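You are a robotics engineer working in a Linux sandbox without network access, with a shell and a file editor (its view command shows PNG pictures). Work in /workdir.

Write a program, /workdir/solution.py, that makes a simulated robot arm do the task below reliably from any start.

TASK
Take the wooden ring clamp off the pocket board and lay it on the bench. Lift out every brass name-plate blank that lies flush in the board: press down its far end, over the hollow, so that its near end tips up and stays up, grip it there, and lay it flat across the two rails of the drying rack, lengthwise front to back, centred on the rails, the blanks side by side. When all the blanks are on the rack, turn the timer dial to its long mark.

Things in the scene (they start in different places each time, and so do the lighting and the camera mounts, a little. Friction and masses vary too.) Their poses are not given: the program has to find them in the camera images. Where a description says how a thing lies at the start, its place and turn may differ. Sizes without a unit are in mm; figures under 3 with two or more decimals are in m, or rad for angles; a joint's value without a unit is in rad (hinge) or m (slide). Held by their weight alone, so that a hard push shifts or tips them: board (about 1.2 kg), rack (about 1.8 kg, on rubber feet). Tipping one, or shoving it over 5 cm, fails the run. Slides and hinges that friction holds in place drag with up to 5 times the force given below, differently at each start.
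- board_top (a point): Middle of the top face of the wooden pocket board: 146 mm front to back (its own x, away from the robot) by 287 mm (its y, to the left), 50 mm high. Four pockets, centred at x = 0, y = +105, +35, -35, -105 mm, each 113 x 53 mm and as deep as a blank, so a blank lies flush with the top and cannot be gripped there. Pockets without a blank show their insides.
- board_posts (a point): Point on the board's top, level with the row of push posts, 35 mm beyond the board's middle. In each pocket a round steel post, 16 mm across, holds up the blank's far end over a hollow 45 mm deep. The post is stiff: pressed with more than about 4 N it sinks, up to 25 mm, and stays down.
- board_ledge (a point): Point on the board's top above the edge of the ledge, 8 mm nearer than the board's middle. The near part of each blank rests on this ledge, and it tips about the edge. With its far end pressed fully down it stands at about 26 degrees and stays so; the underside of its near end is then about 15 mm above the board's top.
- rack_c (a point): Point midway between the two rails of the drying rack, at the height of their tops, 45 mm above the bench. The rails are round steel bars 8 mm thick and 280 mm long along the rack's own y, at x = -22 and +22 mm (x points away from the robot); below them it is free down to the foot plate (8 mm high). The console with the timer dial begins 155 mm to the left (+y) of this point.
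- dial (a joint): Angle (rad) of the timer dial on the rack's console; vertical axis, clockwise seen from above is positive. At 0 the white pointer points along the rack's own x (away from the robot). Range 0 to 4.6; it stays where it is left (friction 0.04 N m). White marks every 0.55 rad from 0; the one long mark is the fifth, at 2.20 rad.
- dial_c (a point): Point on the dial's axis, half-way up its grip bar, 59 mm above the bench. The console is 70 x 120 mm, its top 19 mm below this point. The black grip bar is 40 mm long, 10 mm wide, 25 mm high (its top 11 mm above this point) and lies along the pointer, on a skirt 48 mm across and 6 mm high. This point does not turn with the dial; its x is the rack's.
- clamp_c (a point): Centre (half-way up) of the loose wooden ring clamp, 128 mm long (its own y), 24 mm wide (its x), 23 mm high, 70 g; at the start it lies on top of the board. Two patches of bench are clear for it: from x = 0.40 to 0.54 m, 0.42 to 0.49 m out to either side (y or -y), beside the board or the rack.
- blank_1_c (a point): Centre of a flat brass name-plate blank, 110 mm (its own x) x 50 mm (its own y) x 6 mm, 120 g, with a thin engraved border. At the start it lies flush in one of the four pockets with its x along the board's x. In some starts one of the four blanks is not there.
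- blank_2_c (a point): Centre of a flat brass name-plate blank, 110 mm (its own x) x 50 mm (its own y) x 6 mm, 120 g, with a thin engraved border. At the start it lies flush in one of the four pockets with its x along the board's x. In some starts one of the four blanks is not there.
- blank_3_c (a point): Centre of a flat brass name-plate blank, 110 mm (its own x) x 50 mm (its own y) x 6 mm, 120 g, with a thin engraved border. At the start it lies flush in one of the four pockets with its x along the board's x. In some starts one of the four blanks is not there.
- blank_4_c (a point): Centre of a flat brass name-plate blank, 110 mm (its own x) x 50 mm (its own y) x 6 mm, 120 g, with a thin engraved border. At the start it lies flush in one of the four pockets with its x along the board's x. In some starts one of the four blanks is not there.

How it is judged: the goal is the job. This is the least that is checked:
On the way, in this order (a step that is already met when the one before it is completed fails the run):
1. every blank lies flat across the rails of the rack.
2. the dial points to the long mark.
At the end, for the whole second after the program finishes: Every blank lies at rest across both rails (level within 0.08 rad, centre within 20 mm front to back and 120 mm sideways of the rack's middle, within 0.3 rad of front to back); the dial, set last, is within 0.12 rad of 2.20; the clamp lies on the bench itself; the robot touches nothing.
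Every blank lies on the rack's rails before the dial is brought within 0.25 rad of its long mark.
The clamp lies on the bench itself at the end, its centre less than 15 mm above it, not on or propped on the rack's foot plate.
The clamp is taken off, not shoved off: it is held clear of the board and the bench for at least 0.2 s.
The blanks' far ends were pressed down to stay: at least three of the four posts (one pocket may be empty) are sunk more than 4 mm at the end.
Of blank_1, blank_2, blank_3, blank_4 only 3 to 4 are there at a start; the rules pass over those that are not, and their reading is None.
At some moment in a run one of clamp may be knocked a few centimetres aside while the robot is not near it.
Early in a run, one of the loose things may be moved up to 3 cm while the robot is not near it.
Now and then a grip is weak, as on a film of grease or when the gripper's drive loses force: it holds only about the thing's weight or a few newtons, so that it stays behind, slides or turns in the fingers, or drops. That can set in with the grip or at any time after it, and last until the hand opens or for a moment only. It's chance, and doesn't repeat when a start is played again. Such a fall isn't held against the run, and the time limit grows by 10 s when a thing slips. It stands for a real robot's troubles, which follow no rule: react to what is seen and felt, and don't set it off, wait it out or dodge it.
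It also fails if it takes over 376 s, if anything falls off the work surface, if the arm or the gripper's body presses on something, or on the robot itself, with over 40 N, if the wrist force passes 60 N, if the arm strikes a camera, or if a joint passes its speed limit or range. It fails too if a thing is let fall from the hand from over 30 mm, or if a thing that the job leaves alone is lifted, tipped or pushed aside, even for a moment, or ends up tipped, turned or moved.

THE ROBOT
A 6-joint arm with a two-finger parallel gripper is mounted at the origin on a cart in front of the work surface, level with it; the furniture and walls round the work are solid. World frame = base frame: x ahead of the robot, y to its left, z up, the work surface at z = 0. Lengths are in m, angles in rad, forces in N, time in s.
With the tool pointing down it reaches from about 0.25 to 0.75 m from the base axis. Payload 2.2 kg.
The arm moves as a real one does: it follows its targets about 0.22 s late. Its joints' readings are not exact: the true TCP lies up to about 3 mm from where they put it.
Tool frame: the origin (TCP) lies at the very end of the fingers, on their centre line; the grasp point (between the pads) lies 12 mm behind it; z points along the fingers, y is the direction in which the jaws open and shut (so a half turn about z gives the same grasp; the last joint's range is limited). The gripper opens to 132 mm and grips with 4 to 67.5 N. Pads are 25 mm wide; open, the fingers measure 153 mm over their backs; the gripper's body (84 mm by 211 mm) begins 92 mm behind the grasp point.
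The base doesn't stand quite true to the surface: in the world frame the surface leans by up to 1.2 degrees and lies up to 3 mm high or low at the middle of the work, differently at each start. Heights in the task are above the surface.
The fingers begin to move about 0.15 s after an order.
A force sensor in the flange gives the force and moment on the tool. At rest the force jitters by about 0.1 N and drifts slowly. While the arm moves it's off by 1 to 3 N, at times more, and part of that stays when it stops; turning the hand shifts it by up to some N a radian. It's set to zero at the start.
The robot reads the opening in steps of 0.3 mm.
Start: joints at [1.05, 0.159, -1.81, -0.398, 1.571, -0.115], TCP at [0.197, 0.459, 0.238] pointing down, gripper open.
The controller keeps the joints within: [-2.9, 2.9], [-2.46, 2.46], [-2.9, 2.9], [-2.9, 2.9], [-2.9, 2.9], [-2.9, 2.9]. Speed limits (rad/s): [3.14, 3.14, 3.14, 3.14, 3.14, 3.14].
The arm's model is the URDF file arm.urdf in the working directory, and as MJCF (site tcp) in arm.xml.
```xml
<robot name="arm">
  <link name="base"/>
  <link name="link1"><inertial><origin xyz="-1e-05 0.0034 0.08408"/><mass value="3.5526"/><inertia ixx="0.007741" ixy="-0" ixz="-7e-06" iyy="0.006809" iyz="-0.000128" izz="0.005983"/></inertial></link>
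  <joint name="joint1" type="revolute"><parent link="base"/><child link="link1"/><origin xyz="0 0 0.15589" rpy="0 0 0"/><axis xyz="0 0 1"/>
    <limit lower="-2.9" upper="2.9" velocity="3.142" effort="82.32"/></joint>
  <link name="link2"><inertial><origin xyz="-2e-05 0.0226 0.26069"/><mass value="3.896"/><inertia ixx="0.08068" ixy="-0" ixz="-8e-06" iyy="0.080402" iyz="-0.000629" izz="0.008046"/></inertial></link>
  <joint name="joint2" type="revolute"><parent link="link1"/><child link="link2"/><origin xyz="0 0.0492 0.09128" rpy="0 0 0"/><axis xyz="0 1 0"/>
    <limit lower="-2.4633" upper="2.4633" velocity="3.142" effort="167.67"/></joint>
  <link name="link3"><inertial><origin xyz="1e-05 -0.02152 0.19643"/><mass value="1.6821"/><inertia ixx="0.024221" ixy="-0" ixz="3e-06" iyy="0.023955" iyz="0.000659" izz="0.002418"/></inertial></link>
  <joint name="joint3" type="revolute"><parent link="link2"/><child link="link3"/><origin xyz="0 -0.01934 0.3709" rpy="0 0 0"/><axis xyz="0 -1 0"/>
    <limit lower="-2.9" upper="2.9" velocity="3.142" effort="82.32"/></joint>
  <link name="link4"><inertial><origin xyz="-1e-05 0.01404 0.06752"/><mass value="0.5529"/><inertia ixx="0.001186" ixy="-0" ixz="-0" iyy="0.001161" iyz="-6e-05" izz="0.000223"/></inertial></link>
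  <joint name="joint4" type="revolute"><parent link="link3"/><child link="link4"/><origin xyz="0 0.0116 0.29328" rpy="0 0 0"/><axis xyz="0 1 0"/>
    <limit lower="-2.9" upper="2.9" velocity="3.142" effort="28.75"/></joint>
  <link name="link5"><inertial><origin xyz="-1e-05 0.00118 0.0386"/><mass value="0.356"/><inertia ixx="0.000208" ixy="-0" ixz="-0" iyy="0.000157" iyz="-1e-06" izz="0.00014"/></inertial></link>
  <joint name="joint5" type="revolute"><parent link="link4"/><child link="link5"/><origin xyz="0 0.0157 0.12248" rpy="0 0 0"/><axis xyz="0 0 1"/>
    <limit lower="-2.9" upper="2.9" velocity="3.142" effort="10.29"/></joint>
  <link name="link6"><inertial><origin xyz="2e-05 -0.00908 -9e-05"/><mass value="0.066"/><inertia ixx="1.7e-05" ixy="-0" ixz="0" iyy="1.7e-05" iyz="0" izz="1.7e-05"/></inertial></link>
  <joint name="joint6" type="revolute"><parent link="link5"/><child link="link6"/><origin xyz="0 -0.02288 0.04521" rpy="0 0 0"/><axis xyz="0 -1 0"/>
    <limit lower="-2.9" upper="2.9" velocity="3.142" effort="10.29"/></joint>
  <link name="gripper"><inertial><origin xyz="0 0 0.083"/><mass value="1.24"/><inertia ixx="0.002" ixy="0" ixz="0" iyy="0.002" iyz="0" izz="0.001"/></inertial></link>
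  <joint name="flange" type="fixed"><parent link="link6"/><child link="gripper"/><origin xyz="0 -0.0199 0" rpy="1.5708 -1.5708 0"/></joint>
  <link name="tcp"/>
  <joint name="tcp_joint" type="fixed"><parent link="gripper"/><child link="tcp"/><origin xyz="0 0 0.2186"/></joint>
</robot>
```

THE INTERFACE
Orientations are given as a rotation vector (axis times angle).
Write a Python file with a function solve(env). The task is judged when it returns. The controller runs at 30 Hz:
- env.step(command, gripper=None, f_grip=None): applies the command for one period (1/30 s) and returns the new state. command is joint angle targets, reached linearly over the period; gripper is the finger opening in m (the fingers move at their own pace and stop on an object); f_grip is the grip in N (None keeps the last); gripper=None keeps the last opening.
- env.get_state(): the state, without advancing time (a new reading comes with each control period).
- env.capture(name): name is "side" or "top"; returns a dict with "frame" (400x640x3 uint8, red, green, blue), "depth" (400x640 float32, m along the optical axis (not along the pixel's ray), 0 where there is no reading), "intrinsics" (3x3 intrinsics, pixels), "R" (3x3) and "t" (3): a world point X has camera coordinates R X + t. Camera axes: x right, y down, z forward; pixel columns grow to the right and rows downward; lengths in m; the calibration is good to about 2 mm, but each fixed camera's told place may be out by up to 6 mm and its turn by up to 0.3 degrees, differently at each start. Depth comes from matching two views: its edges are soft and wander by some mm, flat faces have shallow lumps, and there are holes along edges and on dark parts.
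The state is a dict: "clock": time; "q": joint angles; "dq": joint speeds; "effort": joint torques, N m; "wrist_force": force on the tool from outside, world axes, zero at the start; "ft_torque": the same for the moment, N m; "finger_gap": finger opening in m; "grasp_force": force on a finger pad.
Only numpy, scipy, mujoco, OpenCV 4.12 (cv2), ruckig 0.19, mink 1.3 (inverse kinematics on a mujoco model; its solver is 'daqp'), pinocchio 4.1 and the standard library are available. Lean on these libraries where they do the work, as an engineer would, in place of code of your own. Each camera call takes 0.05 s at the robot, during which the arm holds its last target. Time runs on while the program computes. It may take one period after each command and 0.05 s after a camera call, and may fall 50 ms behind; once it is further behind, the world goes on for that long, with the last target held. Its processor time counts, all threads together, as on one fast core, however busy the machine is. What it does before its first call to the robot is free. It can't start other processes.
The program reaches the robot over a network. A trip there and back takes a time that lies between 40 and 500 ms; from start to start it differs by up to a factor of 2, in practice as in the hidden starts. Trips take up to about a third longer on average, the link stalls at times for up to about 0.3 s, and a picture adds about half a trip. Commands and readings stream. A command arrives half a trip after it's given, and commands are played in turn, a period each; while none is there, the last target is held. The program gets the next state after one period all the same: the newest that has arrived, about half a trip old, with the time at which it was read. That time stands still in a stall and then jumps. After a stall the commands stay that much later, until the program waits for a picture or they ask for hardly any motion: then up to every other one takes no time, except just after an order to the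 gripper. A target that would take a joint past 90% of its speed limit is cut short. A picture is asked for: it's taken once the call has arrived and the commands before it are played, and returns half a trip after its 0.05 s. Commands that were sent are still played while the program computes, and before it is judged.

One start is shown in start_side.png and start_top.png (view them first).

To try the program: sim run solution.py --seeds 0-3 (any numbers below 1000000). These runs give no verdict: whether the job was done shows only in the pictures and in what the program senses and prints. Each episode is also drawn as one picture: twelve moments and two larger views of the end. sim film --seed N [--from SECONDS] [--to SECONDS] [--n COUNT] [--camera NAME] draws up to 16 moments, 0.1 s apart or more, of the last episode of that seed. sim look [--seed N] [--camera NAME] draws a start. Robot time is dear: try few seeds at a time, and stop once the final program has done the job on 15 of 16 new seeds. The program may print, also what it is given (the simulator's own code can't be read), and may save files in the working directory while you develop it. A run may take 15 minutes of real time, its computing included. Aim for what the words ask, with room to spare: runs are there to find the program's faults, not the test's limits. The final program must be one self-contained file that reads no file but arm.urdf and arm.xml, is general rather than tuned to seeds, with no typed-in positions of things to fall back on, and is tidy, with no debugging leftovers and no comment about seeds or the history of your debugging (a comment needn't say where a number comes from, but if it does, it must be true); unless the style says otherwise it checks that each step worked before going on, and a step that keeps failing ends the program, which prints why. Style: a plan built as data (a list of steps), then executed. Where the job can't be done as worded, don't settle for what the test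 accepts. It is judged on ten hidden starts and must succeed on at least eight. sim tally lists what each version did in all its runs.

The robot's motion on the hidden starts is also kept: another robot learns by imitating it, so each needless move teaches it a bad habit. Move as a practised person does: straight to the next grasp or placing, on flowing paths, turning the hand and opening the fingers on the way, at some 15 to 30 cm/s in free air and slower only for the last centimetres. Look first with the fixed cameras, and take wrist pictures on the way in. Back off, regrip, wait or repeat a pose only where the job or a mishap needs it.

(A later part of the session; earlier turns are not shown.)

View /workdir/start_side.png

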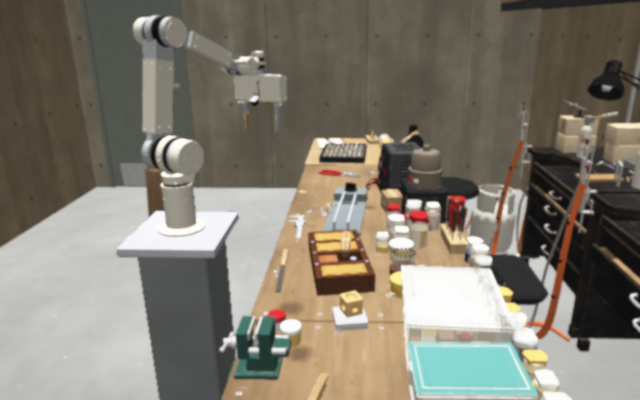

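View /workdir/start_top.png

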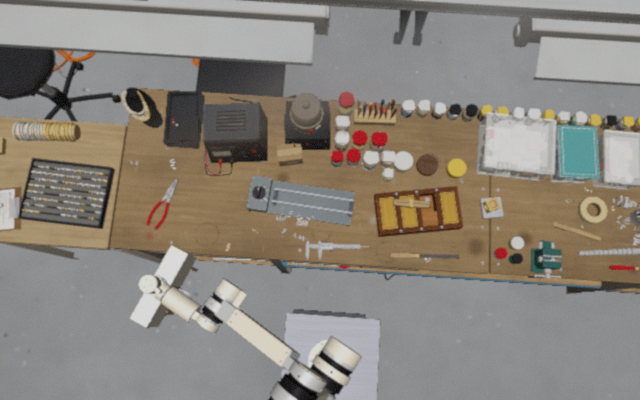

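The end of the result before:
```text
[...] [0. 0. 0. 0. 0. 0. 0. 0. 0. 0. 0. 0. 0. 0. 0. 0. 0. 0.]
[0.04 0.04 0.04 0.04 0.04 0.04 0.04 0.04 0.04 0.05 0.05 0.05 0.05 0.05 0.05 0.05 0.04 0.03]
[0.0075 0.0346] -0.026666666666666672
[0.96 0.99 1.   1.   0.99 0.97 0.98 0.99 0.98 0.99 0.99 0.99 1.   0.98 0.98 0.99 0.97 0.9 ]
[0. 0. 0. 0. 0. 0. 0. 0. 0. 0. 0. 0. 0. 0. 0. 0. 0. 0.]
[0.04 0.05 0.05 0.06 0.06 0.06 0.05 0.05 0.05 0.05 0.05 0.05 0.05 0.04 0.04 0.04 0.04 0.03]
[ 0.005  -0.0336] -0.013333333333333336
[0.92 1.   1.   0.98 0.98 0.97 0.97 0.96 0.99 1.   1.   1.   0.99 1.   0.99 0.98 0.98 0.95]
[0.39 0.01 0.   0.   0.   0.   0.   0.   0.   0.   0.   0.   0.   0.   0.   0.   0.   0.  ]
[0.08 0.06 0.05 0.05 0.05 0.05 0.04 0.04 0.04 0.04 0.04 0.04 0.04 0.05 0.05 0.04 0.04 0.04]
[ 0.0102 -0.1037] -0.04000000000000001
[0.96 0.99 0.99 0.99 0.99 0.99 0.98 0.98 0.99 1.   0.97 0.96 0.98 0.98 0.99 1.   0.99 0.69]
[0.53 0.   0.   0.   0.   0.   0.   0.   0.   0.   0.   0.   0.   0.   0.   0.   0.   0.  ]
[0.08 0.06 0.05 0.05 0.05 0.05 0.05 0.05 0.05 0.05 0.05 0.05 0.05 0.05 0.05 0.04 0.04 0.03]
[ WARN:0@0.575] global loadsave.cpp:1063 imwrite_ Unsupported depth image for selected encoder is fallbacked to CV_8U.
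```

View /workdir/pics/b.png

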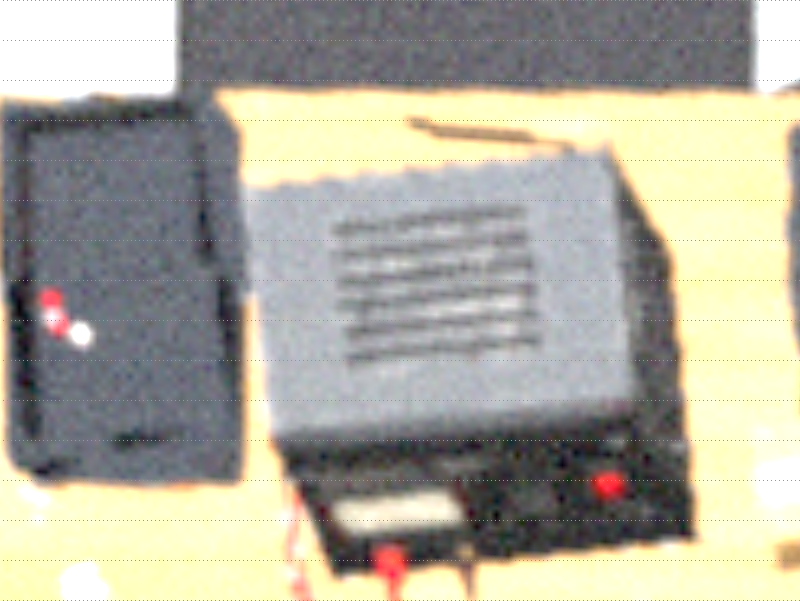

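```bash
cd /workdir; cat > dev/ed.py <<'E'
s=open('solution.py').read()
def rep(a,b):
    global s
    assert s.count(a)==1,(s.count(a),a);s=s.replace(a,b);open('solution.py','w').write(s)
def between(a,b,new):
    global s
    i=s.index(a);j=s.index(b,i);s=s[:i]+new+s[j:];open('solution.py','w').write(s)
E
python - <<'E'
from dev.ed import *
rep('''            return full((*clamp[:2], yaw), rest + 0.009)
''','''            flat = np.r_[clamp[:2], yaw]
            grip = full(flat, rest + 0.009)
            body_z, first = grip[2] + BODY_BOTTOM, self.first_view
            if first.patch(first.height, flat, np.add(BODY_SIZE, 0.03), body_z).max() > body_z - 0.01:
                grip[5] = -0.18 * np.sin(yaw)  # lean the body away from tall things behind the work
            return grip
''')
rep("BODY_SIZE, BODY_TOP = (0.053, 0.211), 0.2186","BODY_SIZE, BODY_BOTTOM, BODY_TOP = (0.053, 0.211), 0.104, 0.2186")
rep("abs(x) < 0.010","abs(x) < 0.012")
E
./go 0-3
```

```text
seed 0: ran (70.53 s, 0.94 s of it while the program computed)
  peaks : {'wrist_N': 31.72, 'joint_speed': 0.47}
  printed:
    lay the clamp on the bench, attempt 1: the clamp slipped from the fingers
    lay blank 1 on the rack, attempt 1: the blank slipped from the fingers
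    done
    clamp[0.55  0.299 0.017 0.05 ]; clamp[0.55  0.295 0.017 0.05 ]; t9 back dial=0.46 rack[ 0.536  -0.1545  0.0506] board[ 0.0023 -0.0002 -0.0009]; clamp[0.542 0.304 0.032 0.05 ]; t16 z=9.0; t19 z=53.1; depth=10.2; t25 back dial=0.44 rack[ 0.5354 -0.1545  0.0508] board[ 0.0009 -0.0018  0.0152]; t26 STRAY [ 0.5098  0.244   0.0453 -0.1025  0.2002 -0.1234]; GRIP [ 0.4708  0.248   0.051  -0.1025  0.      0.    ]; t29 z=50.1; droop=0; t35 z=49.5; t40 z=49.7; depth=9.8; droop=0; t48 z=47.4; t52 z=49.9; depth=9.9; droop=-4; t61 z=42.0; t69 back dial=2.28 rack[ 0.5322 -0.1561  0.0649] board[ 0.0026 -0.0039  0.0475]
    saved data/r_18478.pkl
seed 1: ran (36.99 s, 1.13 s of it while the program computed)
  peaks : {'wrist_N': 30.32, 'joint_speed': 0.37}
  printed:
    lay blank 1 on the rack, attempt 1: the blank slipped from the fingers
    lay blank 1 on the rack, attempt 2: the fingers missed the blank
    lay blank 1 on the rack, attempt 3: the fingers missed the blank
    lay blank 1 on the rack, attempt 4: the fingers missed the blank
    stopped: could not lay blank 1 on the rack in 4 attempts
    clamp[ 0.506 -0.33   0.063  0.05 ]; clamp[ 0.506 -0.33   0.055  0.05 ]; t11 z=10.2; t14 z=52.0; depth=9.8; t21 back dial=0.12 rack[ 0.5273  0.1124 -0.0241] board[-0.0014  0.0047 -0.0136]; t21 STRAY [ 0.5126 -0.1897  0.0467  0.0283  0.1881 -0.289 ]; GRIP [ 0.4734 -0.1908  0.0552  0.0283  0.     -0.289 ]; t24 z=60.1; t26 back dial=0.12 rack[ 0.5273  0.1124 -0.0248] board[ 0.0015 -0.0094  0.0222]; t27 STRAY [ 0.5136 -0.2051  0.0461  0.0821  0.162  -0.2651]; GRIP [ 0.4742 -0.2084  0.0536  0.0821  0.     -0.2651]; t29 z=60.1; t32 back dial=0.10 rack[ 0.5273  0.1122 -0.0244] board[ 0.0073 -0.0248  0.0168]; t32 STRAY [ 0.5184 -0.2215  0.0477  0.0809  0.2132 -0.2739]; GRIP [ 0.4794 -0.2247  0.0571  0.0809  0.     -0.2739]; t35 z=60.3
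    saved data/r_43796.pkl
seed 2: ran (64.53 s, 0.79 s of it while the program computed)
  peaks : {'wrist_N': 30.33, 'joint_speed': 0.48}
  printed:
    lay blank 3 on the rack, attempt 1: the blank slipped from the fingers
    done
    clamp[ 0.569  0.233 -0.298  0.05 ]; clamp[ 0.568  0.231 -0.296  0.05 ]; t9 z=9.0; t13 z=50.1; depth=9.9; droop=-8; t21 z=46.5; t26 z=50.0; depth=10.3; droop=2; t35 z=54.2; t40 z=49.6; depth=10.2; t46 back dial=0.89 rack[ 0.4652 -0.3266 -0.1104] board[ 0.004  -0.0004  0.0058]; t47 STRAY [ 0.5555  0.3746  0.0481 -0.0005  0.1659 -0.1295]; GRIP [ 0.5259  0.3746  0.051  -0.0005  0.      0.    ]; t50 z=49.9; droop=0; t56 z=51.1; t63 back dial=2.27 rack[ 0.4643 -0.3269 -0.1043] board[ 0.004  -0.0004  0.0058]
    saved data/r_45681.pkl
seed 3: ran (56.63 s, 0.55 s of it while the program computed)
  peaks : {'wrist_N': 31.84, 'joint_speed': 0.39}
  printed:
    done
    clamp[ 0.536 -0.324 -0.079  0.05 ]; clamp[ 0.536 -0.323 -0.095  0.05 ]; t10 z=9.5; t14 z=49.4; depth=10.2; droop=2; t22 z=44.8; t26 z=49.8; depth=10.3; droop=2; t35 z=43.1; t39 z=50.6; depth=10.9; droop=-2; t47 z=43.5; t55 back dial=2.21 rack[ 0.5273  0.1178 -0.0708] board[ 0.0004  0.0049 -0.0061]
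    saved data/r_30187.pkl
seed 0 drawn, picture: /workdir/pics/film_11_0.png
seed 1 drawn, picture: /workdir/pics/film_11_1.png
seed 2 drawn, picture: /workdir/pics/film_11_2.png
seed 3 drawn, picture: /workdir/pics/film_11_3.png
4 run
```

```bash
cd /workdir; python - <<'E'
from dev.lg import *
for n in (43796,18478,45681):
  log,pics,marks=load(n);gf=np.array([l[2]['grasp_force'] for l in log]);gp=np.array([l[2]['finger_gap'] for l in log])
  k=[m[1] for m in marks if m[0]=='stand_back'][0]
  i=max(j for j in range(k) if gf[j]>2 and gp[j]>.02)
  print(n);show(log,i-(110 if n==43796 else 36),i+8,3)
P1=load(43796)[1];P2=load(45681)[1]
sheet(P1[4:11]+P2[5:])
E
```

View /workdir/pics/a.png

```text
43796
354 14.36 [ 548.6 -191.6   45.5] [ 548.7 -191.6   51.9] [-8.2 -0.6  0.4] [-0.02  0.02 -0.04] 0.3 0
357 14.49 [ 548.6 -191.6   44.3] [ 549.4 -191.9   51. ] [-9.   0.1  5.1] [ 0.08  0.33 -0.06] 0.3 2
360 14.58 [ 548.6 -191.6   43.1] [ 549.6 -192.    50.2] [-8.3  0.2  5.1] [ 0.08  0.12 -0.05] 0.3 3
363 14.68 [ 548.5 -191.6   41.9] [ 549.8 -192.    49.1] [-7.2  0.1  5.5] [ 0.07 -0.05 -0.05] 0.3 3
366 14.76 [ 548.5 -191.6   40.7] [ 549.9 -192.    48.3] [-6.9  0.1  5.6] [ 0.03 -0.08 -0.04] 0.3 3
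369 14.87 [ 548.5 -191.6   39.5] [ 550.1 -192.    47.2] [-7.  -0.1  5.7] [ 0.06 -0.12 -0.04] 0.3 3
372 14.97 [ 548.5 -191.6   38.3] [ 550.2 -192.    46. ] [-6.5 -0.2  6.1] [ 0.07 -0.19 -0.05] 0.3 3
375 15.09 [ 548.5 -191.6   37.1] [ 550.3 -192.    44.7] [-6.3 -0.5  6.2] [ 0.05 -0.28 -0.05] 0.3 3
378 15.18 [ 548.5 -191.6   35.9] [ 550.4 -192.    43.8] [-6.1 -0.4  6. ] [ 0.07 -0.31 -0.05] 0.3 3
381 15.28 [ 548.5 -191.6   34.7] [ 550.5 -192.1   42.6] [-6.  -0.2  5.6] [ 0.07 -0.37 -0.05] 0.3 3
384 15.39 [ 548.5 -191.6   33.5] [ 550.7 -192.2   41.6] [-6.9  0.4 10.1] [ 0.23 -0.06 -0.06] 0.3 5
387 15.48 [ 548.5 -191.6   41.8] [ 551.4 -192.5   41.3] [-7.3  0.6 12.6] [ 0.3   0.08 -0.07] 0.3 6
390 15.53 [ 548.6 -191.6   45.4] [ 551.6 -192.6   41.1] [-10.9   2.   17.3] [ 0.59  0.96 -0.08] 0.3 8
393 15.69 [ 548.7 -191.6   54.8] [ 552.2 -192.9   40.7] [-15.7   3.8  27.6] [ 1.01  2.24 -0.1 ] 0.3 12
396 15.78 [ 543.5 -191.9   67. ] [ 552.7 -193.1   40.7] [-16.1   4.1  28.9] [ 1.06  2.23 -0.11] 0.3 13
399 15.89 [ 529.5 -192.7   72.1] [ 552.5 -193.    40.8] [-8.4  0.9 21.5] [ 0.29  0.34 -0.07] 0.3 10
402 15.97 [ 514.6 -193.5   73.6] [ 551.7 -192.7   41.3] [-2.7 -2.4 10.6] [-0.46 -1.09 -0.02] 0.3 6
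405 16.08 [ 499.7 -194.3   73.6] [ 547.2 -190.7   42.8] [-7.1 -1.5 -0.8] [-0.05 -0.09 -0.04] 0.3 0
408 16.18 [ 484.8 -195.1   72.3] [ 544.8 -189.6   51.3] [-8.1 -0.1 -0.9] [-0.05 -0.02 -0.04] 0.3 0
411 16.27 [ 472.  -195.8   67.1] [ 542.8 -189.3   62.5] [-6.5  0.5  0.6] [-0.01 -0.09 -0.03] 1.6 0
414 16.35 [ 470.8 -195.9   57.9] [ 533.4 -189.1   68.4] [-7.5 -1.   0.9] [-0.03 -0.02 -0.04] 17.9 0
417 16.48 [ 470.8 -195.9   54.4] [ 513.9 -189.4   71. ] [-8.  -0.9 -0.2] [-0.03  0.02 -0.04] 54.3 0
420 16.58 [ 470.8 -195.9   54.1] [ 499.6 -190.3   71.3] [-7.7 -0.7  0. ] [-0.03  0.03 -0.03] 64.7 0
423 16.68 [ 470.8 -195.9   54.1] [ 486.1 -191.2   69.3] [-8.1 -0.8  1.1] [-0.04  0.08 -0.04] 66.0 0
426 16.79 [ 470.8 -195.9   54.1] [ 477.1 -191.7   64.2] [-8.4 -0.5 -0.5] [-0.01  0.08 -0.04] 66.0 0
429 16.89 [ 470.8 -195.9   54.1] [ 474.8 -193.1   61.7] [-7.4 -0.5  0.3] [-0.03  0.03 -0.04] 66.0 0
432 16.96 [ 470.8 -195.9   54.1] [ 473.7 -193.9   59.3] [-7.6 -0.7  0.4] [-0.03  0.02 -0.04] 66.0 0
435 17.07 [ 470.8 -195.9   54.1] [ 472.2 -194.7   56.5] [-8.1 -0.6 -0.2] [-0.03  0.03 -0.04] 66.0 0
438 17.63 [ 470.8 -195.9   54.1] [ 470.6 -197.3   54.5] [-9.  -4.3  1.6] [-0.24  0.14  0.1 ] 49.4 52
441 17.74 [ 470.8 -195.9   55. ] [ 470.7 -197.    54.4] [-7.4 -0.1 -0. ] [-0.02 -0.06 -0.04] 49.4 50
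444 17.83 [ 470.8 -195.9   60.4] [ 470.7 -197.    54.4] [-7.6 -0.2 -0. ] [-0.02 -0.07 -0.03] 49.4 50
447 17.93 [ 470.9 -195.9   71.8] [ 470.7 -197.    54.4] [-7.5 -0.4  0.1] [-0.02 -0.06 -0.03] 49.4 50
450 18.04 [ 471.1 -195.9   89.2] [ 470.7 -197.    54.4] [-7.5 -0.3 -0. ] [-0.02 -0.06 -0.03] 49.4 50
453 18.13 [ 471.4 -195.9  112.5] [ 470.7 -197.    54.4] [-7.6 -0.2  0.1] [-0.02 -0.06 -0.03] 49.4 50
456 18.23 [ 471.8 -192.3  138.8] [ 469.7 -196.6   54.6] [-5.  -5.5  0.6] [-1.15 -0.63 -0.13] 49.4 50
459 18.32 [ 472.7 -177.4  160.7] [ 466.5 -194.8   58.1] [-7.8 -3.1 -3.1] [-0.72  0.08 -0.1 ] 49.4 50
462 18.43 [ 474.  -152.9  170.9] [ 466.6 -194.6   71.4] [-7.8 -3.7 -1.5] [-0.66 -0.03 -0.17] 49.4 29
465 18.53 [ 475.3 -126.3  172.2] [ 467.5 -194.8   89.6] [-7.4 -0.4  0.1] [-0.15 -0.09 -0.04] 38.0 1
468 18.63 [ 476.5 -100.4  172.2] [ 468.  -194.7  112.1] [-7.6 -1.8 -0.4] [-0.13  0.03 -0.04] 4.9 0
471 18.73 [477.5 -79.1 172.2] [ 469.1 -189.7  133.8] [-7.6 -3.1  0.9] [-0.15  0.03 -0.04] 0.7 0
18478
96 4.88 [549.6 294.4  63.5] [553.1 294.5  74.8] [-4.5 -0.2 -0.1] [-0.02  0.17  0.01] 69.9 0
99 4.99 [549.6 294.4  63.5] [551.9 294.   68.1] [-4.5 -0.3 -0.1] [-0.03  0.18  0.02] 69.9 0
102 5.09 [549.6 294.4  63.5] [551.4 293.8  65.9] [-4.8  0.1  0.1] [-0.02  0.18  0.01] 69.9 0
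105 5.62 [549.6 294.4  63.5] [550.4 293.4  63.7] [-4.9 -0.   0.6] [-0.03  0.18  0.01] 56.5 0
108 5.71 [549.6 294.4  63.5] [550.3 293.3  63.7] [-4.7 -0.2  0.4] [-0.03  0.18  0.02] 32.5 0
111 5.78 [549.6 294.4  63.8] [550.3 293.4  63.7] [-4.7 -0.   0.9] [-0.    0.16  0.01] 24.0 30
114 5.9 [549.6 294.4  67.3] [550.3 293.4  63.7] [-4.8  0.   0.8] [-0.02  0.17  0.02] 24.0 30
117 6.01 [549.6 294.2  76.7] [550.3 293.4  63.7] [-4.9  0.1  0.8] [-0.01  0.18  0.01] 24.0 30
120 6.12 [549.6 294.   92.1] [550.2 293.6  63.7] [-4.8 -0.1  0.7] [-0.07  0.16  0.01] 24.0 30
123 6.22 [547.9 297.5 111.6] [550.  294.1  63.7] [-4.7 -0.6  0.9] [-0.07  0.14  0.02] 24.0 30
126 6.3 [542.5 309.5 122.3] [549.8 294.3  63.7] [-4.5 -0.3  0.8] [-0.05  0.11  0.01] 24.4 5
129 6.42 [536.4 323.3 124.9] [546.3 293.   64.9] [-5.5 -0.1 -1.9] [-0.06  0.17  0.02] 24.4 4
132 6.49 [530.2 337.3 125.2] [545.4 292.6  72.4] [-5.8 -0.2 -2.1] [-0.06  0.19  0.02] 24.0 4
135 6.62 [524.  351.2 125.4] [546.5 295.2  93.3] [-4.4 -0.2  0.2] [-0.07  0.12  0.01] 2.9 0
138 6.72 [518.6 363.3 125.6] [544.3 302.3 107.8] [-3.1 -1.   1.4] [-0.06  0.11  0.02] 0.3 0
45681
1129 42.13 [513.4 372.2  57.8] [524.8 372.5  71.9] [-3.6 -1.7  0.3] [-0.01  0.05 -0.04] 66.0 0
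1132 42.23 [513.4 372.2  57.8] [517.3 372.4  66.2] [-3.  -1.7 -0.7] [-0.03  0.04 -0.03] 66.0 0
1135 42.32 [513.4 372.2  57.8] [515.5 372.8  64.3] [-2.8 -1.8  0.2] [-0.02 -0.   -0.03] 66.0 0
1138 42.43 [513.4 372.2  57.8] [515.1 373.1  63.3] [-2.1 -1.7  0.6] [-0.02 -0.02 -0.02] 66.0 0
1141 42.53 [513.4 372.2  57.8] [514.4 372.8  61.2] [-2.3 -1.5  0.4] [-0.03 -0.01 -0.04] 66.0 0
1144 42.97 [513.4 372.2  57.8] [513.4 372.4  58.1] [-2.7 -1.8  0.3] [-0.02 -0.02 -0.04] 61.4 0
1147 43.08 [513.4 372.2  57.9] [513.4 372.4  58. ] [-3.2 -1.9  0.9] [-0.06  0.06 -0.06] 49.4 50
1150 43.17 [513.4 372.2  59.8] [513.3 372.4  58. ] [-3.  -2.1  0.9] [-0.06  0.06 -0.05] 49.4 50
1153 43.27 [513.3 372.1  67.2] [513.4 372.2  57.9] [-3.1 -1.9  0.4] [-0.11  0.08 -0.1 ] 50.0 5
1156 43.37 [513.2 371.9  80.6] [513.4 372.2  57.9] [-3.2 -2.2  0.2] [-0.09  0.07 -0.09] 50.0 4
1159 43.46 [513.1 371.6 100. ] [513.4 372.2  58. ] [-2.9 -1.9  0.3] [-0.09  0.06 -0.09] 50.0 4
1162 43.57 [512.9 371.  124.9] [512.4 371.7  57.8] [-2.1 -1.5 -0.7] [ 0.07 -0.14 -0.03] 50.0 4
1165 43.67 [511.9 363.8 150.6] [509.7 370.5  63. ] [-2.9  1.  -2. ] [ 0.62  0.03 -0.01] 49.7 4
1168 43.77 [509.3 344.8 168.6] [510.3 370.8  79.1] [-2.8 -0.6 -0.1] [ 0.04  0.   -0.03] 10.7 0
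1171 43.8 [506.4 322.5 174.6] [510.6 370.8  83.2] [-1.4 -1.4 -0.7] [-0.06 -0.08 -0.04] 6.5 0
```

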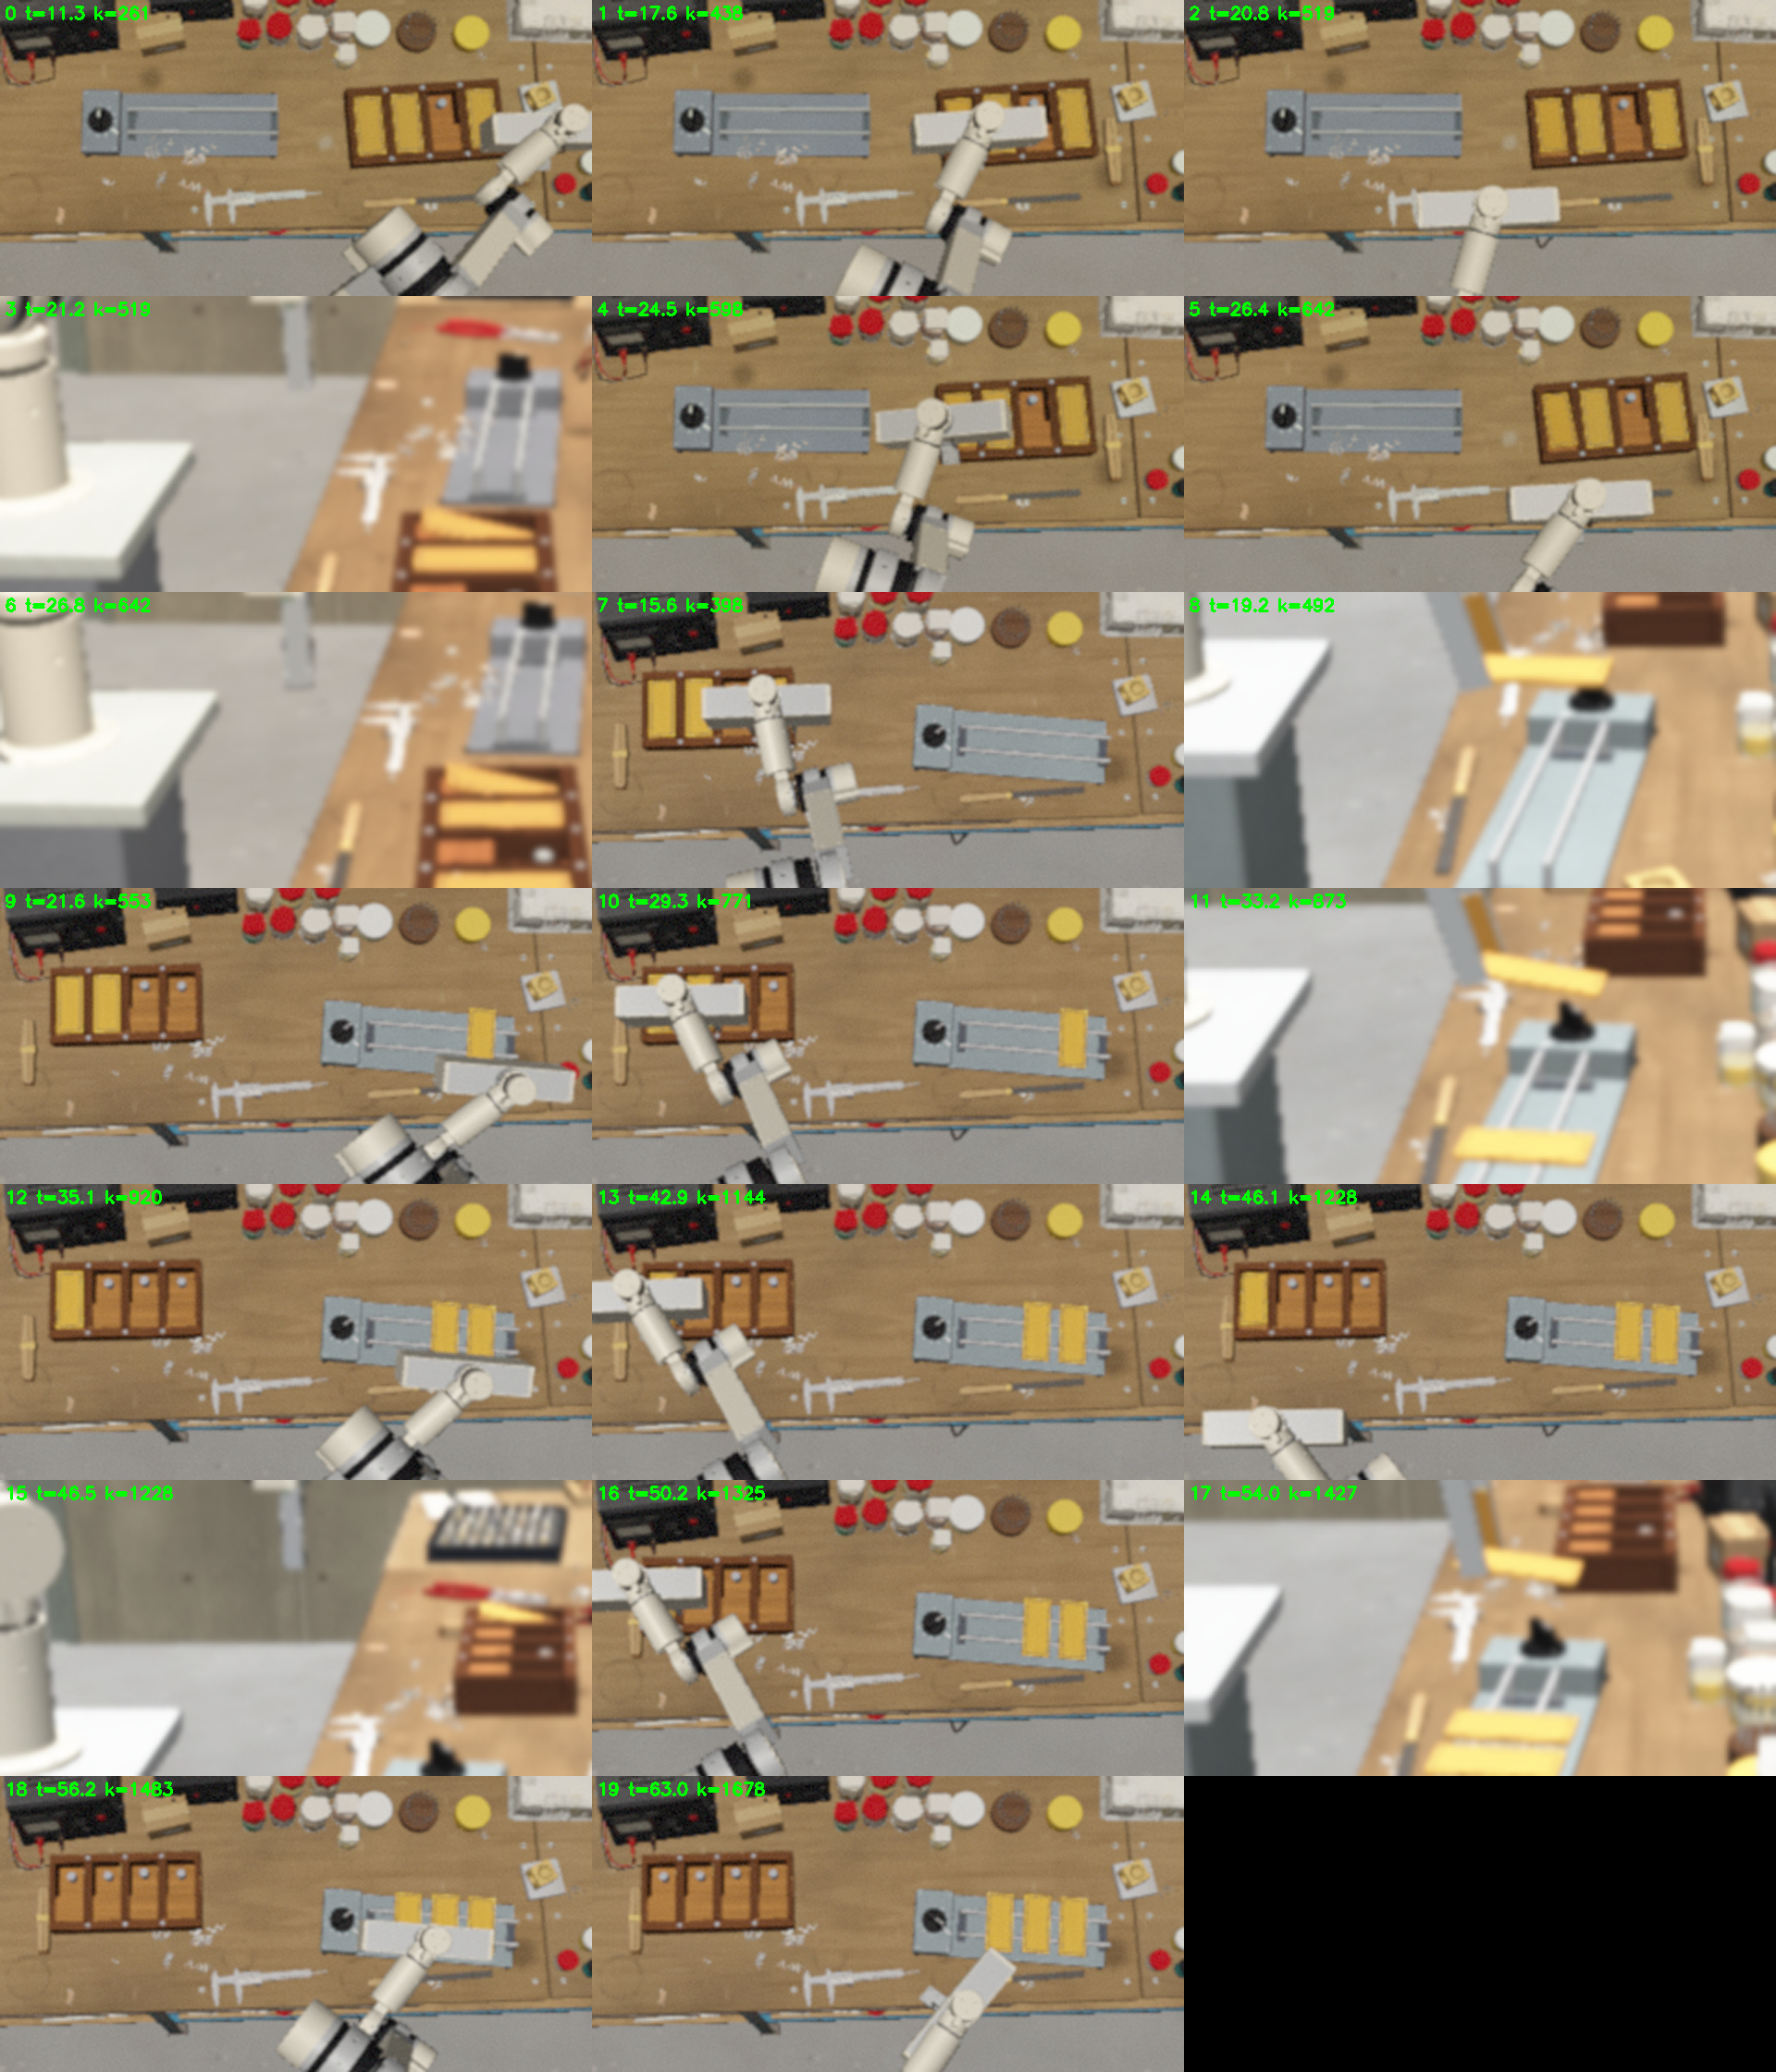

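```bash
cd /workdir; python - <<'E'
from dev.ed import *
between("def measure_droop","\n\n# ----",'''def measure_droop(side, blank, pivot_x):
    """How far (rad) a held blank has swung down about its own point pivot_x from the level pose."""
    angles, rises = np.radians(np.arange(-14, 101, 2)), np.arange(-0.012, 0.0121, 0.002)
    pivot = part(blank[[0, 1, 3]], pivot_x, 0)
    poses = np.array([full(pivot, blank[2] + dz, angle) for angle in angles for dz in rises])
    free = BLANK_FACE[BLANK_FACE[:, 0] > pivot_x + 0.02] - (pivot_x, 0, 0)
    points = body_points(poses, free)
    near = side.depth_beyond(points) < 0.15  # brass further back belongs to other blanks
    score = sample(side.brass * side.yellow, side.project(points)) * (0.5 + 0.5 * near)
    score = score.mean(axis=1).reshape(len(angles), -1).max(axis=1)
    return angles[score.argmax()] if score.max() > 12 else np.pi / 2
''')
E
python - <<'E'
from dev.rp import *
for n in (18478,45681,30187):
    e,J=job(n);log=e.log
    print(n,J.side_aim[:2],[ (round(np.abs(p[2]['dq']).max(),3).item(),round(1e3*np.linalg.norm(fk(p[2]['q'])[0]-fk(log[p[3]-1][0])[0]),1).item()) for p in e.pics[2:] if p[0]=='top'])
    for m in e.marks:
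        if m[0]=='measure_droop':
            i=[i for i,p in enumerate(e.pics) if p[3]==m[1]][0];e.i=i;v=J.look_from_side()
            h=J.bench.from_base(fk(log[m[1]-1][0])[0]);b=full(part(np.r_[h[:2],J.rack[2]],.04,0),h[2]+.004)
            print(m,np.degrees(measure_droop(v,b,-.04)),[x[2] for x in e.marks if x[1]>m[1]][0],min(l[2]['grasp_force'] for l in log[m[1]-60:m[1]]))
o=[]
for s in (0,2,3):
    im=cv2.imread(f'pics/film_11_{s}.png')[675:,:600];o.append(cv2.resize(im[185:265,160:480],None,fx=6,fy=6,interpolation=cv2.INTER_CUBIC))
cv2.imwrite('pics/a.png',np.vstack(o))
E
```

View /workdir/pics/a.png

```text
18478 [0.001 0.002] [(0.087, 3.2), (0.001, 1.3), (0.05, 2.3), (0.002, 0.2), (0.137, 2.8), (0.002, 0.2), (0.055, 3.8), (0.1, 3.1), (0.143, 4.3), (0.002, 0.2), (0.219, 4.4), (0.002, 0.2), (0.19, 3.4), (0.056, 2.7)]
('measure_droop', 805, 'droop=0') 8.0 t35 z=49.5 49.99595403671265
('measure_droop', 1149, 'droop=0') 2.0 t48 z=47.4 49.9887956087332
('measure_droop', 1496, 'droop=-4') 2.0 t61 z=42.0 49.97117623926897
45681 [0.001 0.001] [(0.051, 2.7), (0.002, 1.3), (0.045, 2.9), (0.003, 0.3), (0.125, 2.9), (0.002, 0.3), (0.218, 8.1), (0.003, 0.3), (0.059, 4.3), (0.05, 2.2), (0.124, 4.0), (0.116, 5.4)]
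('measure_droop', 492, 'droop=-8') 0.0 t21 z=46.5 49.9968159198761
('measure_droop', 873, 'droop=2') 8.0 t35 z=54.2 17.10159480571747
('measure_droop', 1427, 'droop=0') 6.000000000000001 t56 z=51.1 49.938393795428055
30187 [-0.007  0.004] [(0.051, 3.0), (0.003, 0.9), (0.104, 2.5), (0.002, 0.2), (0.182, 2.7), (0.002, 0.2), (0.22, 2.8), (0.002, 0.3), (0.219, 2.4), (0.091, 4.7)]
('measure_droop', 511, 'droop=2') 0.0 t22 z=44.8 49.98303817051465
('measure_droop', 848, 'droop=2') 0.0 t35 z=43.1 49.95046981082851
('measure_droop', 1181, 'droop=-2') -2.0 t47 z=43.5 49.95619924633502
```

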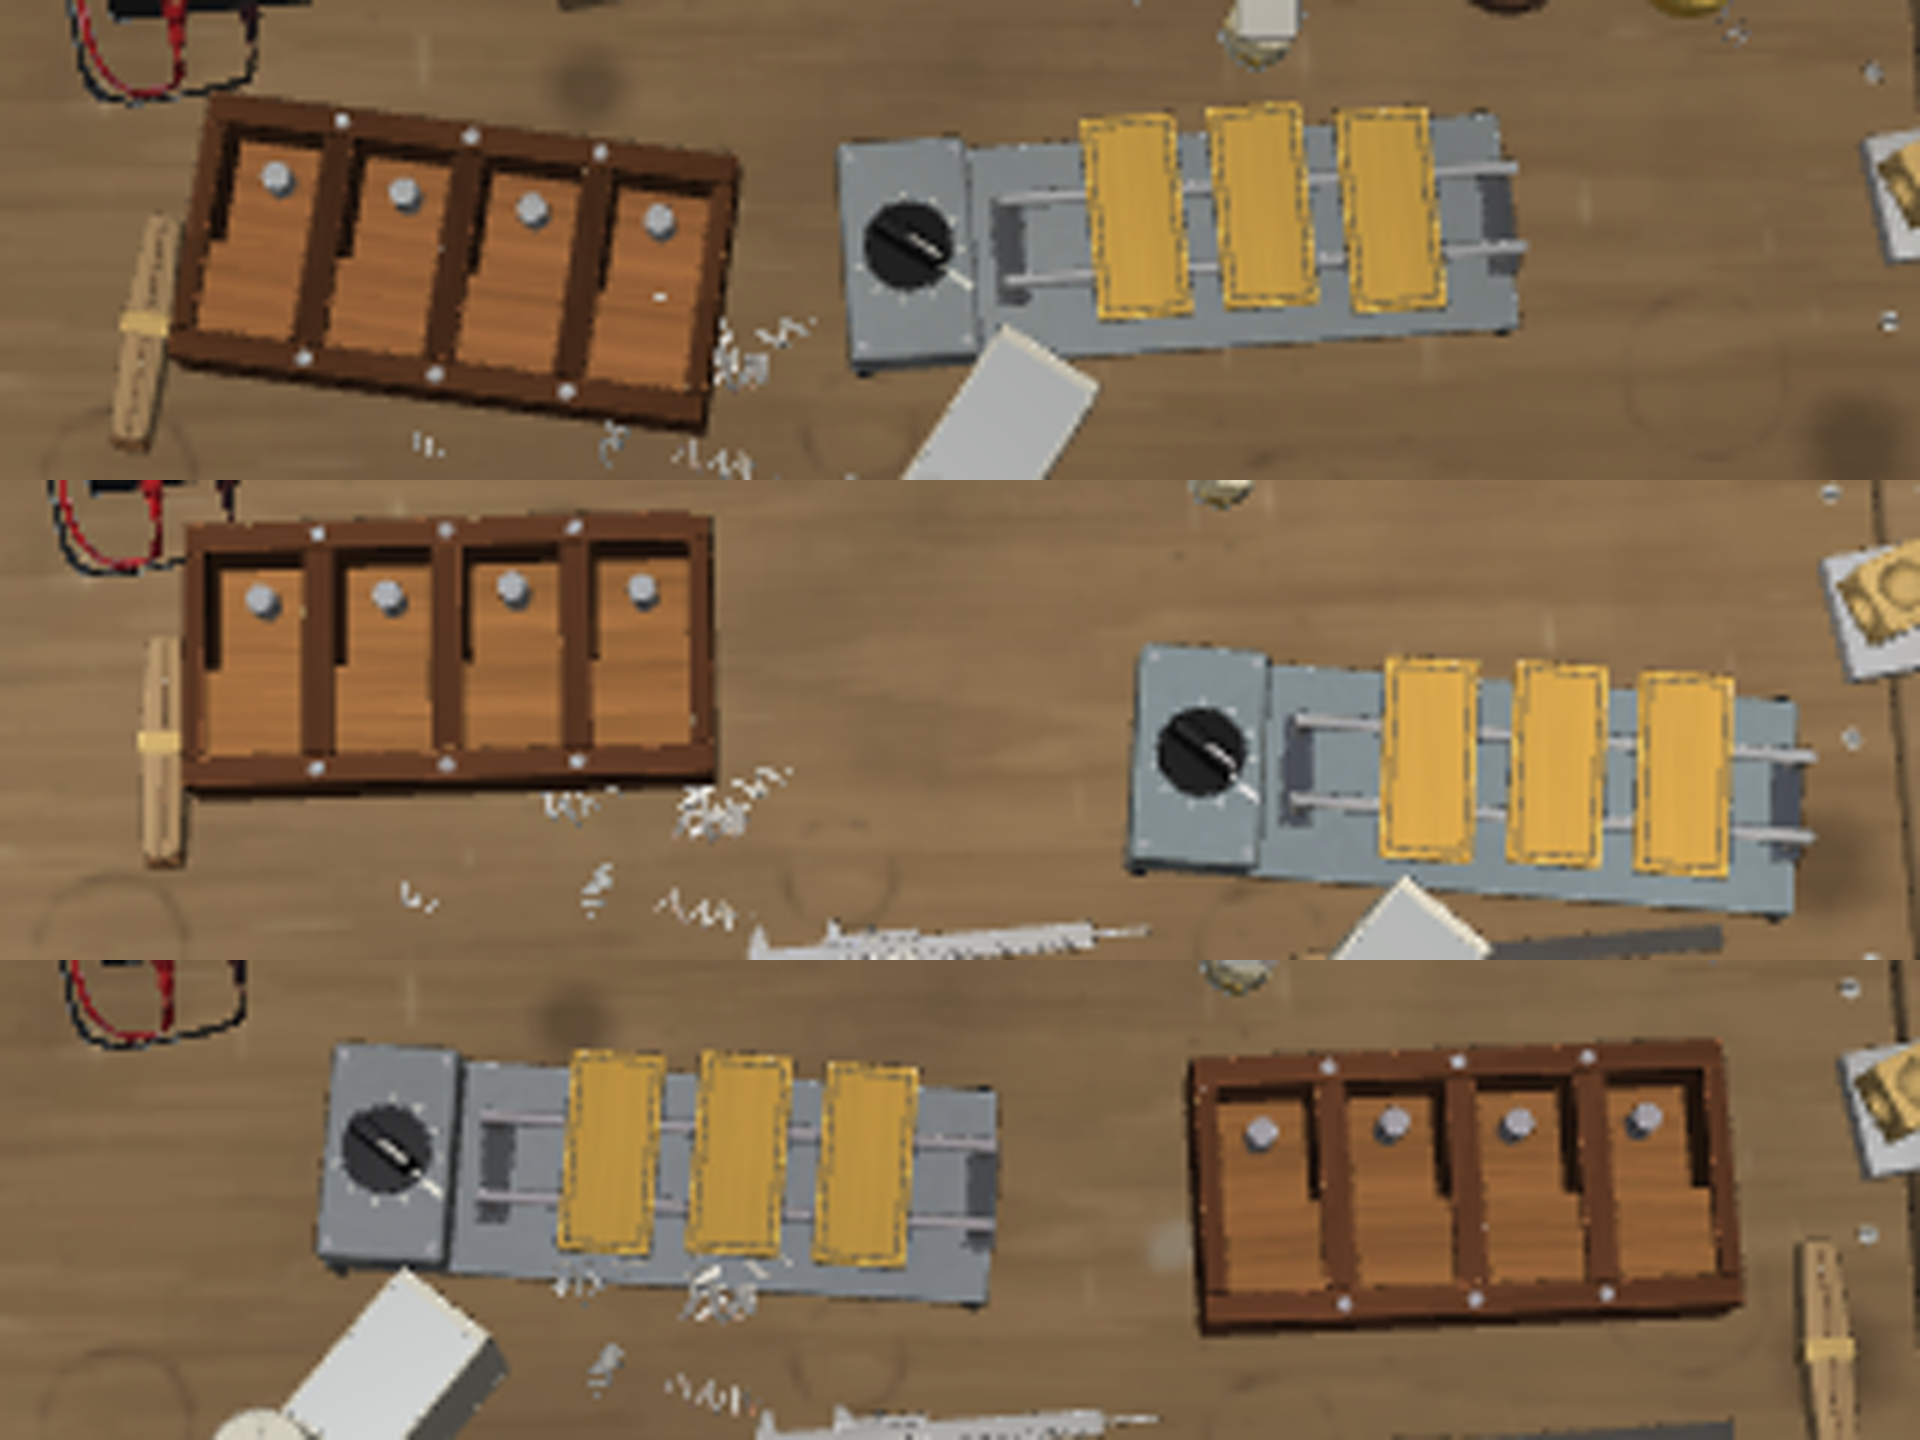

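```bash
cd /workdir; python - <<'E'
from dev.ed import *
rep("self.arm.near_target(0.001)","self.arm.near_target(0.002)")
rep("ATTEMPTS = 4","ATTEMPTS = 5")
rep("CRUISE, CREEP = 0.27, 0.012","CRUISE, CREEP = 0.27, 0.010")
between("        drag, depth = [], 0.0","            now = self.readings","""        drag, depth, z = [], 0.0, self.pose[2]
        while z > touch.position[2] - travel - 0.012:
            step = DT * CREEP * (1.6 if z > touch.position[2] - 0.011 else 0.6)
            z -= step
            self.tick(lifted(self.pose, -step))
""")
rep('''        if not self.holds(width):
            raise''','''        if not self.holds(width):
            self.order_release(0.010)
            self.confirm_release()
            raise''')
rep('''    def order_grip(''','''    def lost(self, width):
        return self.state["finger_gap"] < width / 2

    def set_down(self, travel, width, name):
        """Lower the held thing until it touches and take the load off; returns the touch."""
        touch = None if self.lost(width) else self.feel_down(travel)
        if touch:
            for _ in range(4):  # the arm answers later than the fingers will
                self.ease_off(touch.position[2])
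        if self.lost(width):
            raise StepFailed(f"the {name} slipped from the fingers")
        return touch

    def order_grip(''')
between('        """Let go, draw','        up = over','''        """Draw the hand back out of the top camera's way, and look."""
        arm = self.arm
''')
between('''
        def lost():
            return not arm.holds(CLAMP''',"    # -- the blanks",'''
        down = full(self.clamp_spot(grip), 0.009)
        arm.glide(over(grip, 0.12), over(down, 0.12), lifted(down, 0.005),
                  end_speed=CREEP, abort=lambda: arm.lost(CLAMP_SIZE[0]))
        touch = arm.set_down(0.015, CLAMP_SIZE[0], "clamp")
        arm.order_release(0.008)
        self.look()
        arm.confirm_release()
        if not touch or touch.position[2] > down[2] + 0.015:
            raise StepFailed("the clamp did not come down flat on the bench")

''')
between('''
        def lost():
            return not arm.holds(BLANK''',"        arm.order_release(0.008)\n        view",'''
        def lost():
            return arm.lost(BLANK_SIZE[1])

        goal = full(part(self.rack, 0, slot), RAIL_TOP + BLANK_THICK / 2)
        down = carried(grip, blank, goal)
        side = arm.glide(over(grip, CARRY_Z), over(down, CARRY_Z), abort=lost) and self.look_from_side()
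        if not side or lost():
            raise StepFailed("the blank slipped from the fingers")
        held_at = within(self.rack, down)[0]
        droop = measure_droop(side, lifted(goal, CARRY_Z - down[2]), held_at) if held_at < -0.015 else 0.0
        if droop > 0.35:
            print(f"the blank has swung down {np.degrees(droop):.0f} degrees in the fingers")
            self.swing_level(slot, down, droop)
        else:
            down[4] -= droop
            doubt = 0.004 if self.filled and not attempt and droop < 0.08 else 0.007
            arm.glide(lifted(down, 0.04), lifted(down, doubt), end_speed=CREEP, abort=lost)
        touch = arm.set_down(arm.pose[2] - down[2] + 0.008, BLANK_SIZE[1], "blank")
        if touch and not attempt and abs(droop) < 0.08 and abs(touch.position[2] - down[2]) < 0.005:
            self.bench.touch(touch.position, down[2])
''')
rep('''        return View(self.env.capture("side"), self.bench, self.side_aim)''','''        return View(self.capture("side"), self.bench, self.side_aim)''')
rep('''        shot = self.env.capture("top")
        self.arm.state = self.env.get_state()
''','''        shot = self.capture("top")
''')
rep('''    def look(self):''','''    def capture(self, camera):
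        shot = self.env.capture(camera)
        self.arm.state = self.env.get_state()
        return shot

    def look(self):''')
rep('''        arm.order_release(0.020)''','''        pried_open = arm.state["finger_gap"] > BAR_WIDTH + 0.001  # then the bar lags the hand
        arm.order_release(0.020)''')
rep("if abs(self.dial - LONG_MARK) > 0.09:","if pried_open or abs(self.dial - LONG_MARK) > 0.15:")
between("    def grip_in_pocket","    def grip_on_stray",'''    def grip_in_pocket(self, middle):
        """The pose of a blank that stands tipped about `middle`, and the grip on its raised end."""
        blank = full(part(middle, LEDGE_X, 0), BOARD_TOP - BLANK_THICK, self.tilt)
        blank[:3] += attitude(blank).apply([-LEDGE_X, 0, BLANK_THICK / 2])
        return blank, full(part(middle, GRIP_X, 0), BOARD_TOP + 0.002)

''')
rep("self.grip_in_pocket(pocket)","self.grip_in_pocket(part(self.board, 0, pocket))")
rep("def take_stray(self, view)","def take_stray(self, view, pocket)");rep("self.take_stray(view)","self.take_stray(view, pocket)")
rep('''        blank, grip = self.grip_on_stray(self.locate_blank(view))
''','''        blank = self.locate_blank(view)
        x, y = within(part(self.board, 0, pocket), blank)
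        if abs(x) < 0.012 and abs(y) < 0.008 and abs(blank[3] - self.board[2]) < 0.12 \\
                and abs(blank[4] - self.tilt) < 0.2:
            rim = outline((BLANK_SIZE[0] * np.cos(self.tilt), BLANK_SIZE[1]), BOARD_TOP)
            blank, grip = self.grip_in_pocket(view.refine(blank[[0, 1, 3]], [(view.yellow, rim, 12)]))
            arm.reach(over(grip, TRAVEL_Z), grip, openings={0: 0.066})
            return blank, grip
        blank, grip = self.grip_on_stray(blank)
''')
rep("new + 1.2 * view.brass - 1","new + view.brass - 1")
E
./go 1 "{4:(.004,1.3,9)}" ; ./go 6-7 "{1:(.01,1.5,9),3:('weak',1.0,1.5),4:(.004,1.6,9)}"
```

```text
seed 1: ran (92.36 s, 1.27 s of it while the program computed)
  peaks : {'wrist_N': 24.77, 'joint_speed': 0.39}
  printed:
    the blank has swung down 66 degrees in the fingers
    lay blank 3 on the rack, attempt 1: the blank is not seen lying squarely on the rails
    lay blank 3 on the rack, attempt 2: the fingers missed the blank
    lay blank 3 on the rack, attempt 3: the fingers missed the blank
    lay blank 3 on the rack, attempt 4: the blank is not seen lying squarely on the rails
    done
    clamp[ 0.506 -0.33   0.063  0.05 ]; clamp[ 0.506 -0.33   0.062  0.05 ]; t11 z=10.1; t15 z=52.0; depth=9.6; droop=0; t23 z=43.5; t27 z=50.3; depth=9.9; droop=2; t36 z=42.1; t40 z=50.7; depth=10.3; droop=66; t52 z=None; t55 back dial=0.13 rack[ 0.5292  0.1116 -0.0239] board[-0.002   0.0097 -0.0165]; t55 STRAY [ 0.5194 -0.2035  0.0538 -0.0663  0.0268 -0.2458]; GRIP [ 0.5194 -0.2035  0.0548 -0.0663  0.     -0.2458]; t60 z=None; t63 back dial=0.09 rack[ 0.5292  0.1113 -0.0228] board[-0.002   0.0097 -0.0165]; t63 STRAY [ 0.5187 -0.2159  0.0535 -0.064  -0.0272 -0.2449]; GRIP [ 0.5187 -0.2159  0.0545 -0.064   0.     -0.2449]; t67 z=None; t70 back dial=0.14 rack[ 0.5292  0.1115 -0.0236] board[-0.002   0.0097 -0.0165]; t71 STRAY [ 0.5137 -0.2342  0.0515 -0.0517  0.0243 -0.0412]; GRIP [ 0.5137 -0.2342  0.051  -0.0517  0.      0.    ]; t75 z=None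; t80 z=47.7; t83 back dial=0.12 rack[ 0.5292  0.1114 -0.0223] board[-0.002   0.0097 -0.0165]; t91 back dial=2.21 rack[ 0.5292  0.1118 -0.0216] board[-0.002   0.0097 -0.0165]
    saved data/r_43796.pkl
seed 1 drawn, picture: /workdir/pics/film_12_1.png
1 run
seed 6: ran (58.08 s, 1.31 s of it while the program computed)
  peaks : {'wrist_N': 50.94, 'joint_speed': 0.43}
  printed:
    lay blank 1 on the rack, attempt 1: the blank is not seen lying squarely on the rails
    lay blank 1 on the rack, attempt 2: the fingers missed the blank
    lay blank 1 on the rack, attempt 3: the fingers missed the blank
    lay blank 1 on the rack, attempt 4: the fingers missed the blank
    lay blank 1 on the rack, attempt 5: the fingers missed the blank
    stopped: could not lay blank 1 on the rack in 5 attempts
    clamp[0.552 0.133 0.078 0.05 ]; clamp[0.552 0.134 0.065 0.05 ]; t10 z=3.7; t15 z=53.6; depth=10.6; droop=-2; t23 z=46.1; t26 back dial=0.36 rack[ 0.5301 -0.2269 -0.0393] board[-0.0007  0.0002 -0.0125]; t26 STRAY [ 0.5335 -0.2944  0.0442 -0.0867  0.003  -0.7516]; GRIP [ 0.5734 -0.2979  0.0391 -0.0867  0.     -0.6   ]; t30 z=None; t34 back dial=0.36 rack[ 0.5292 -0.2275 -0.042 ] board[-0.0009 -0.0007 -0.0116]; t35 STRAY [ 0.5375 -0.2929  0.0446 -0.1873  0.005  -0.7585]; GRIP [ 0.567  -0.2985  0.0395 -0.1873  0.     -0.6   ]; t39 z=None; t42 back dial=0.37 rack[ 0.5292 -0.2275 -0.0411] board[-0.0013 -0.0009 -0.0184]; t43 STRAY [ 0.5401 -0.2943  0.0443 -0.313   0.02   -0.774 ]; GRIP [ 0.5687 -0.3035  0.0387 -0.313   0.     -0.6   ]; t47 z=None; t51 back dial=0.37 rack[ 0.5292 -0.2275 -0.0413] board[-0.001  -0.0005 -0.0153]; t51 STRAY [ 0.5395 -0.2931  0.0454 -0.6326 -0.0673 -0.787 ]; GRIP [ 0.5556 -0.3049  0.0417 -0.6326  0.     -0.6   ]; t55 z=None
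    saved data/r_68924.pkl
seed 7: stopped at 10.92 s: the force at the wrist passed 60 N (10.92 s, 0.47 s of it while the program computed)
  peaks : {'wrist_N': 64.31, 'joint_speed': 0.25}
  printed:
    clamp[ 0.553 -0.166 -0.208  0.05 ]; clamp[ 0.554 -0.16  -0.199  0.05 ]; t10 z=4.4
    saved data/r_7336.pkl
seed 6 drawn, picture: /workdir/pics/film_14_6.png
seed 7 drawn, picture: /workdir/pics/film_14_7.png
2 run
```

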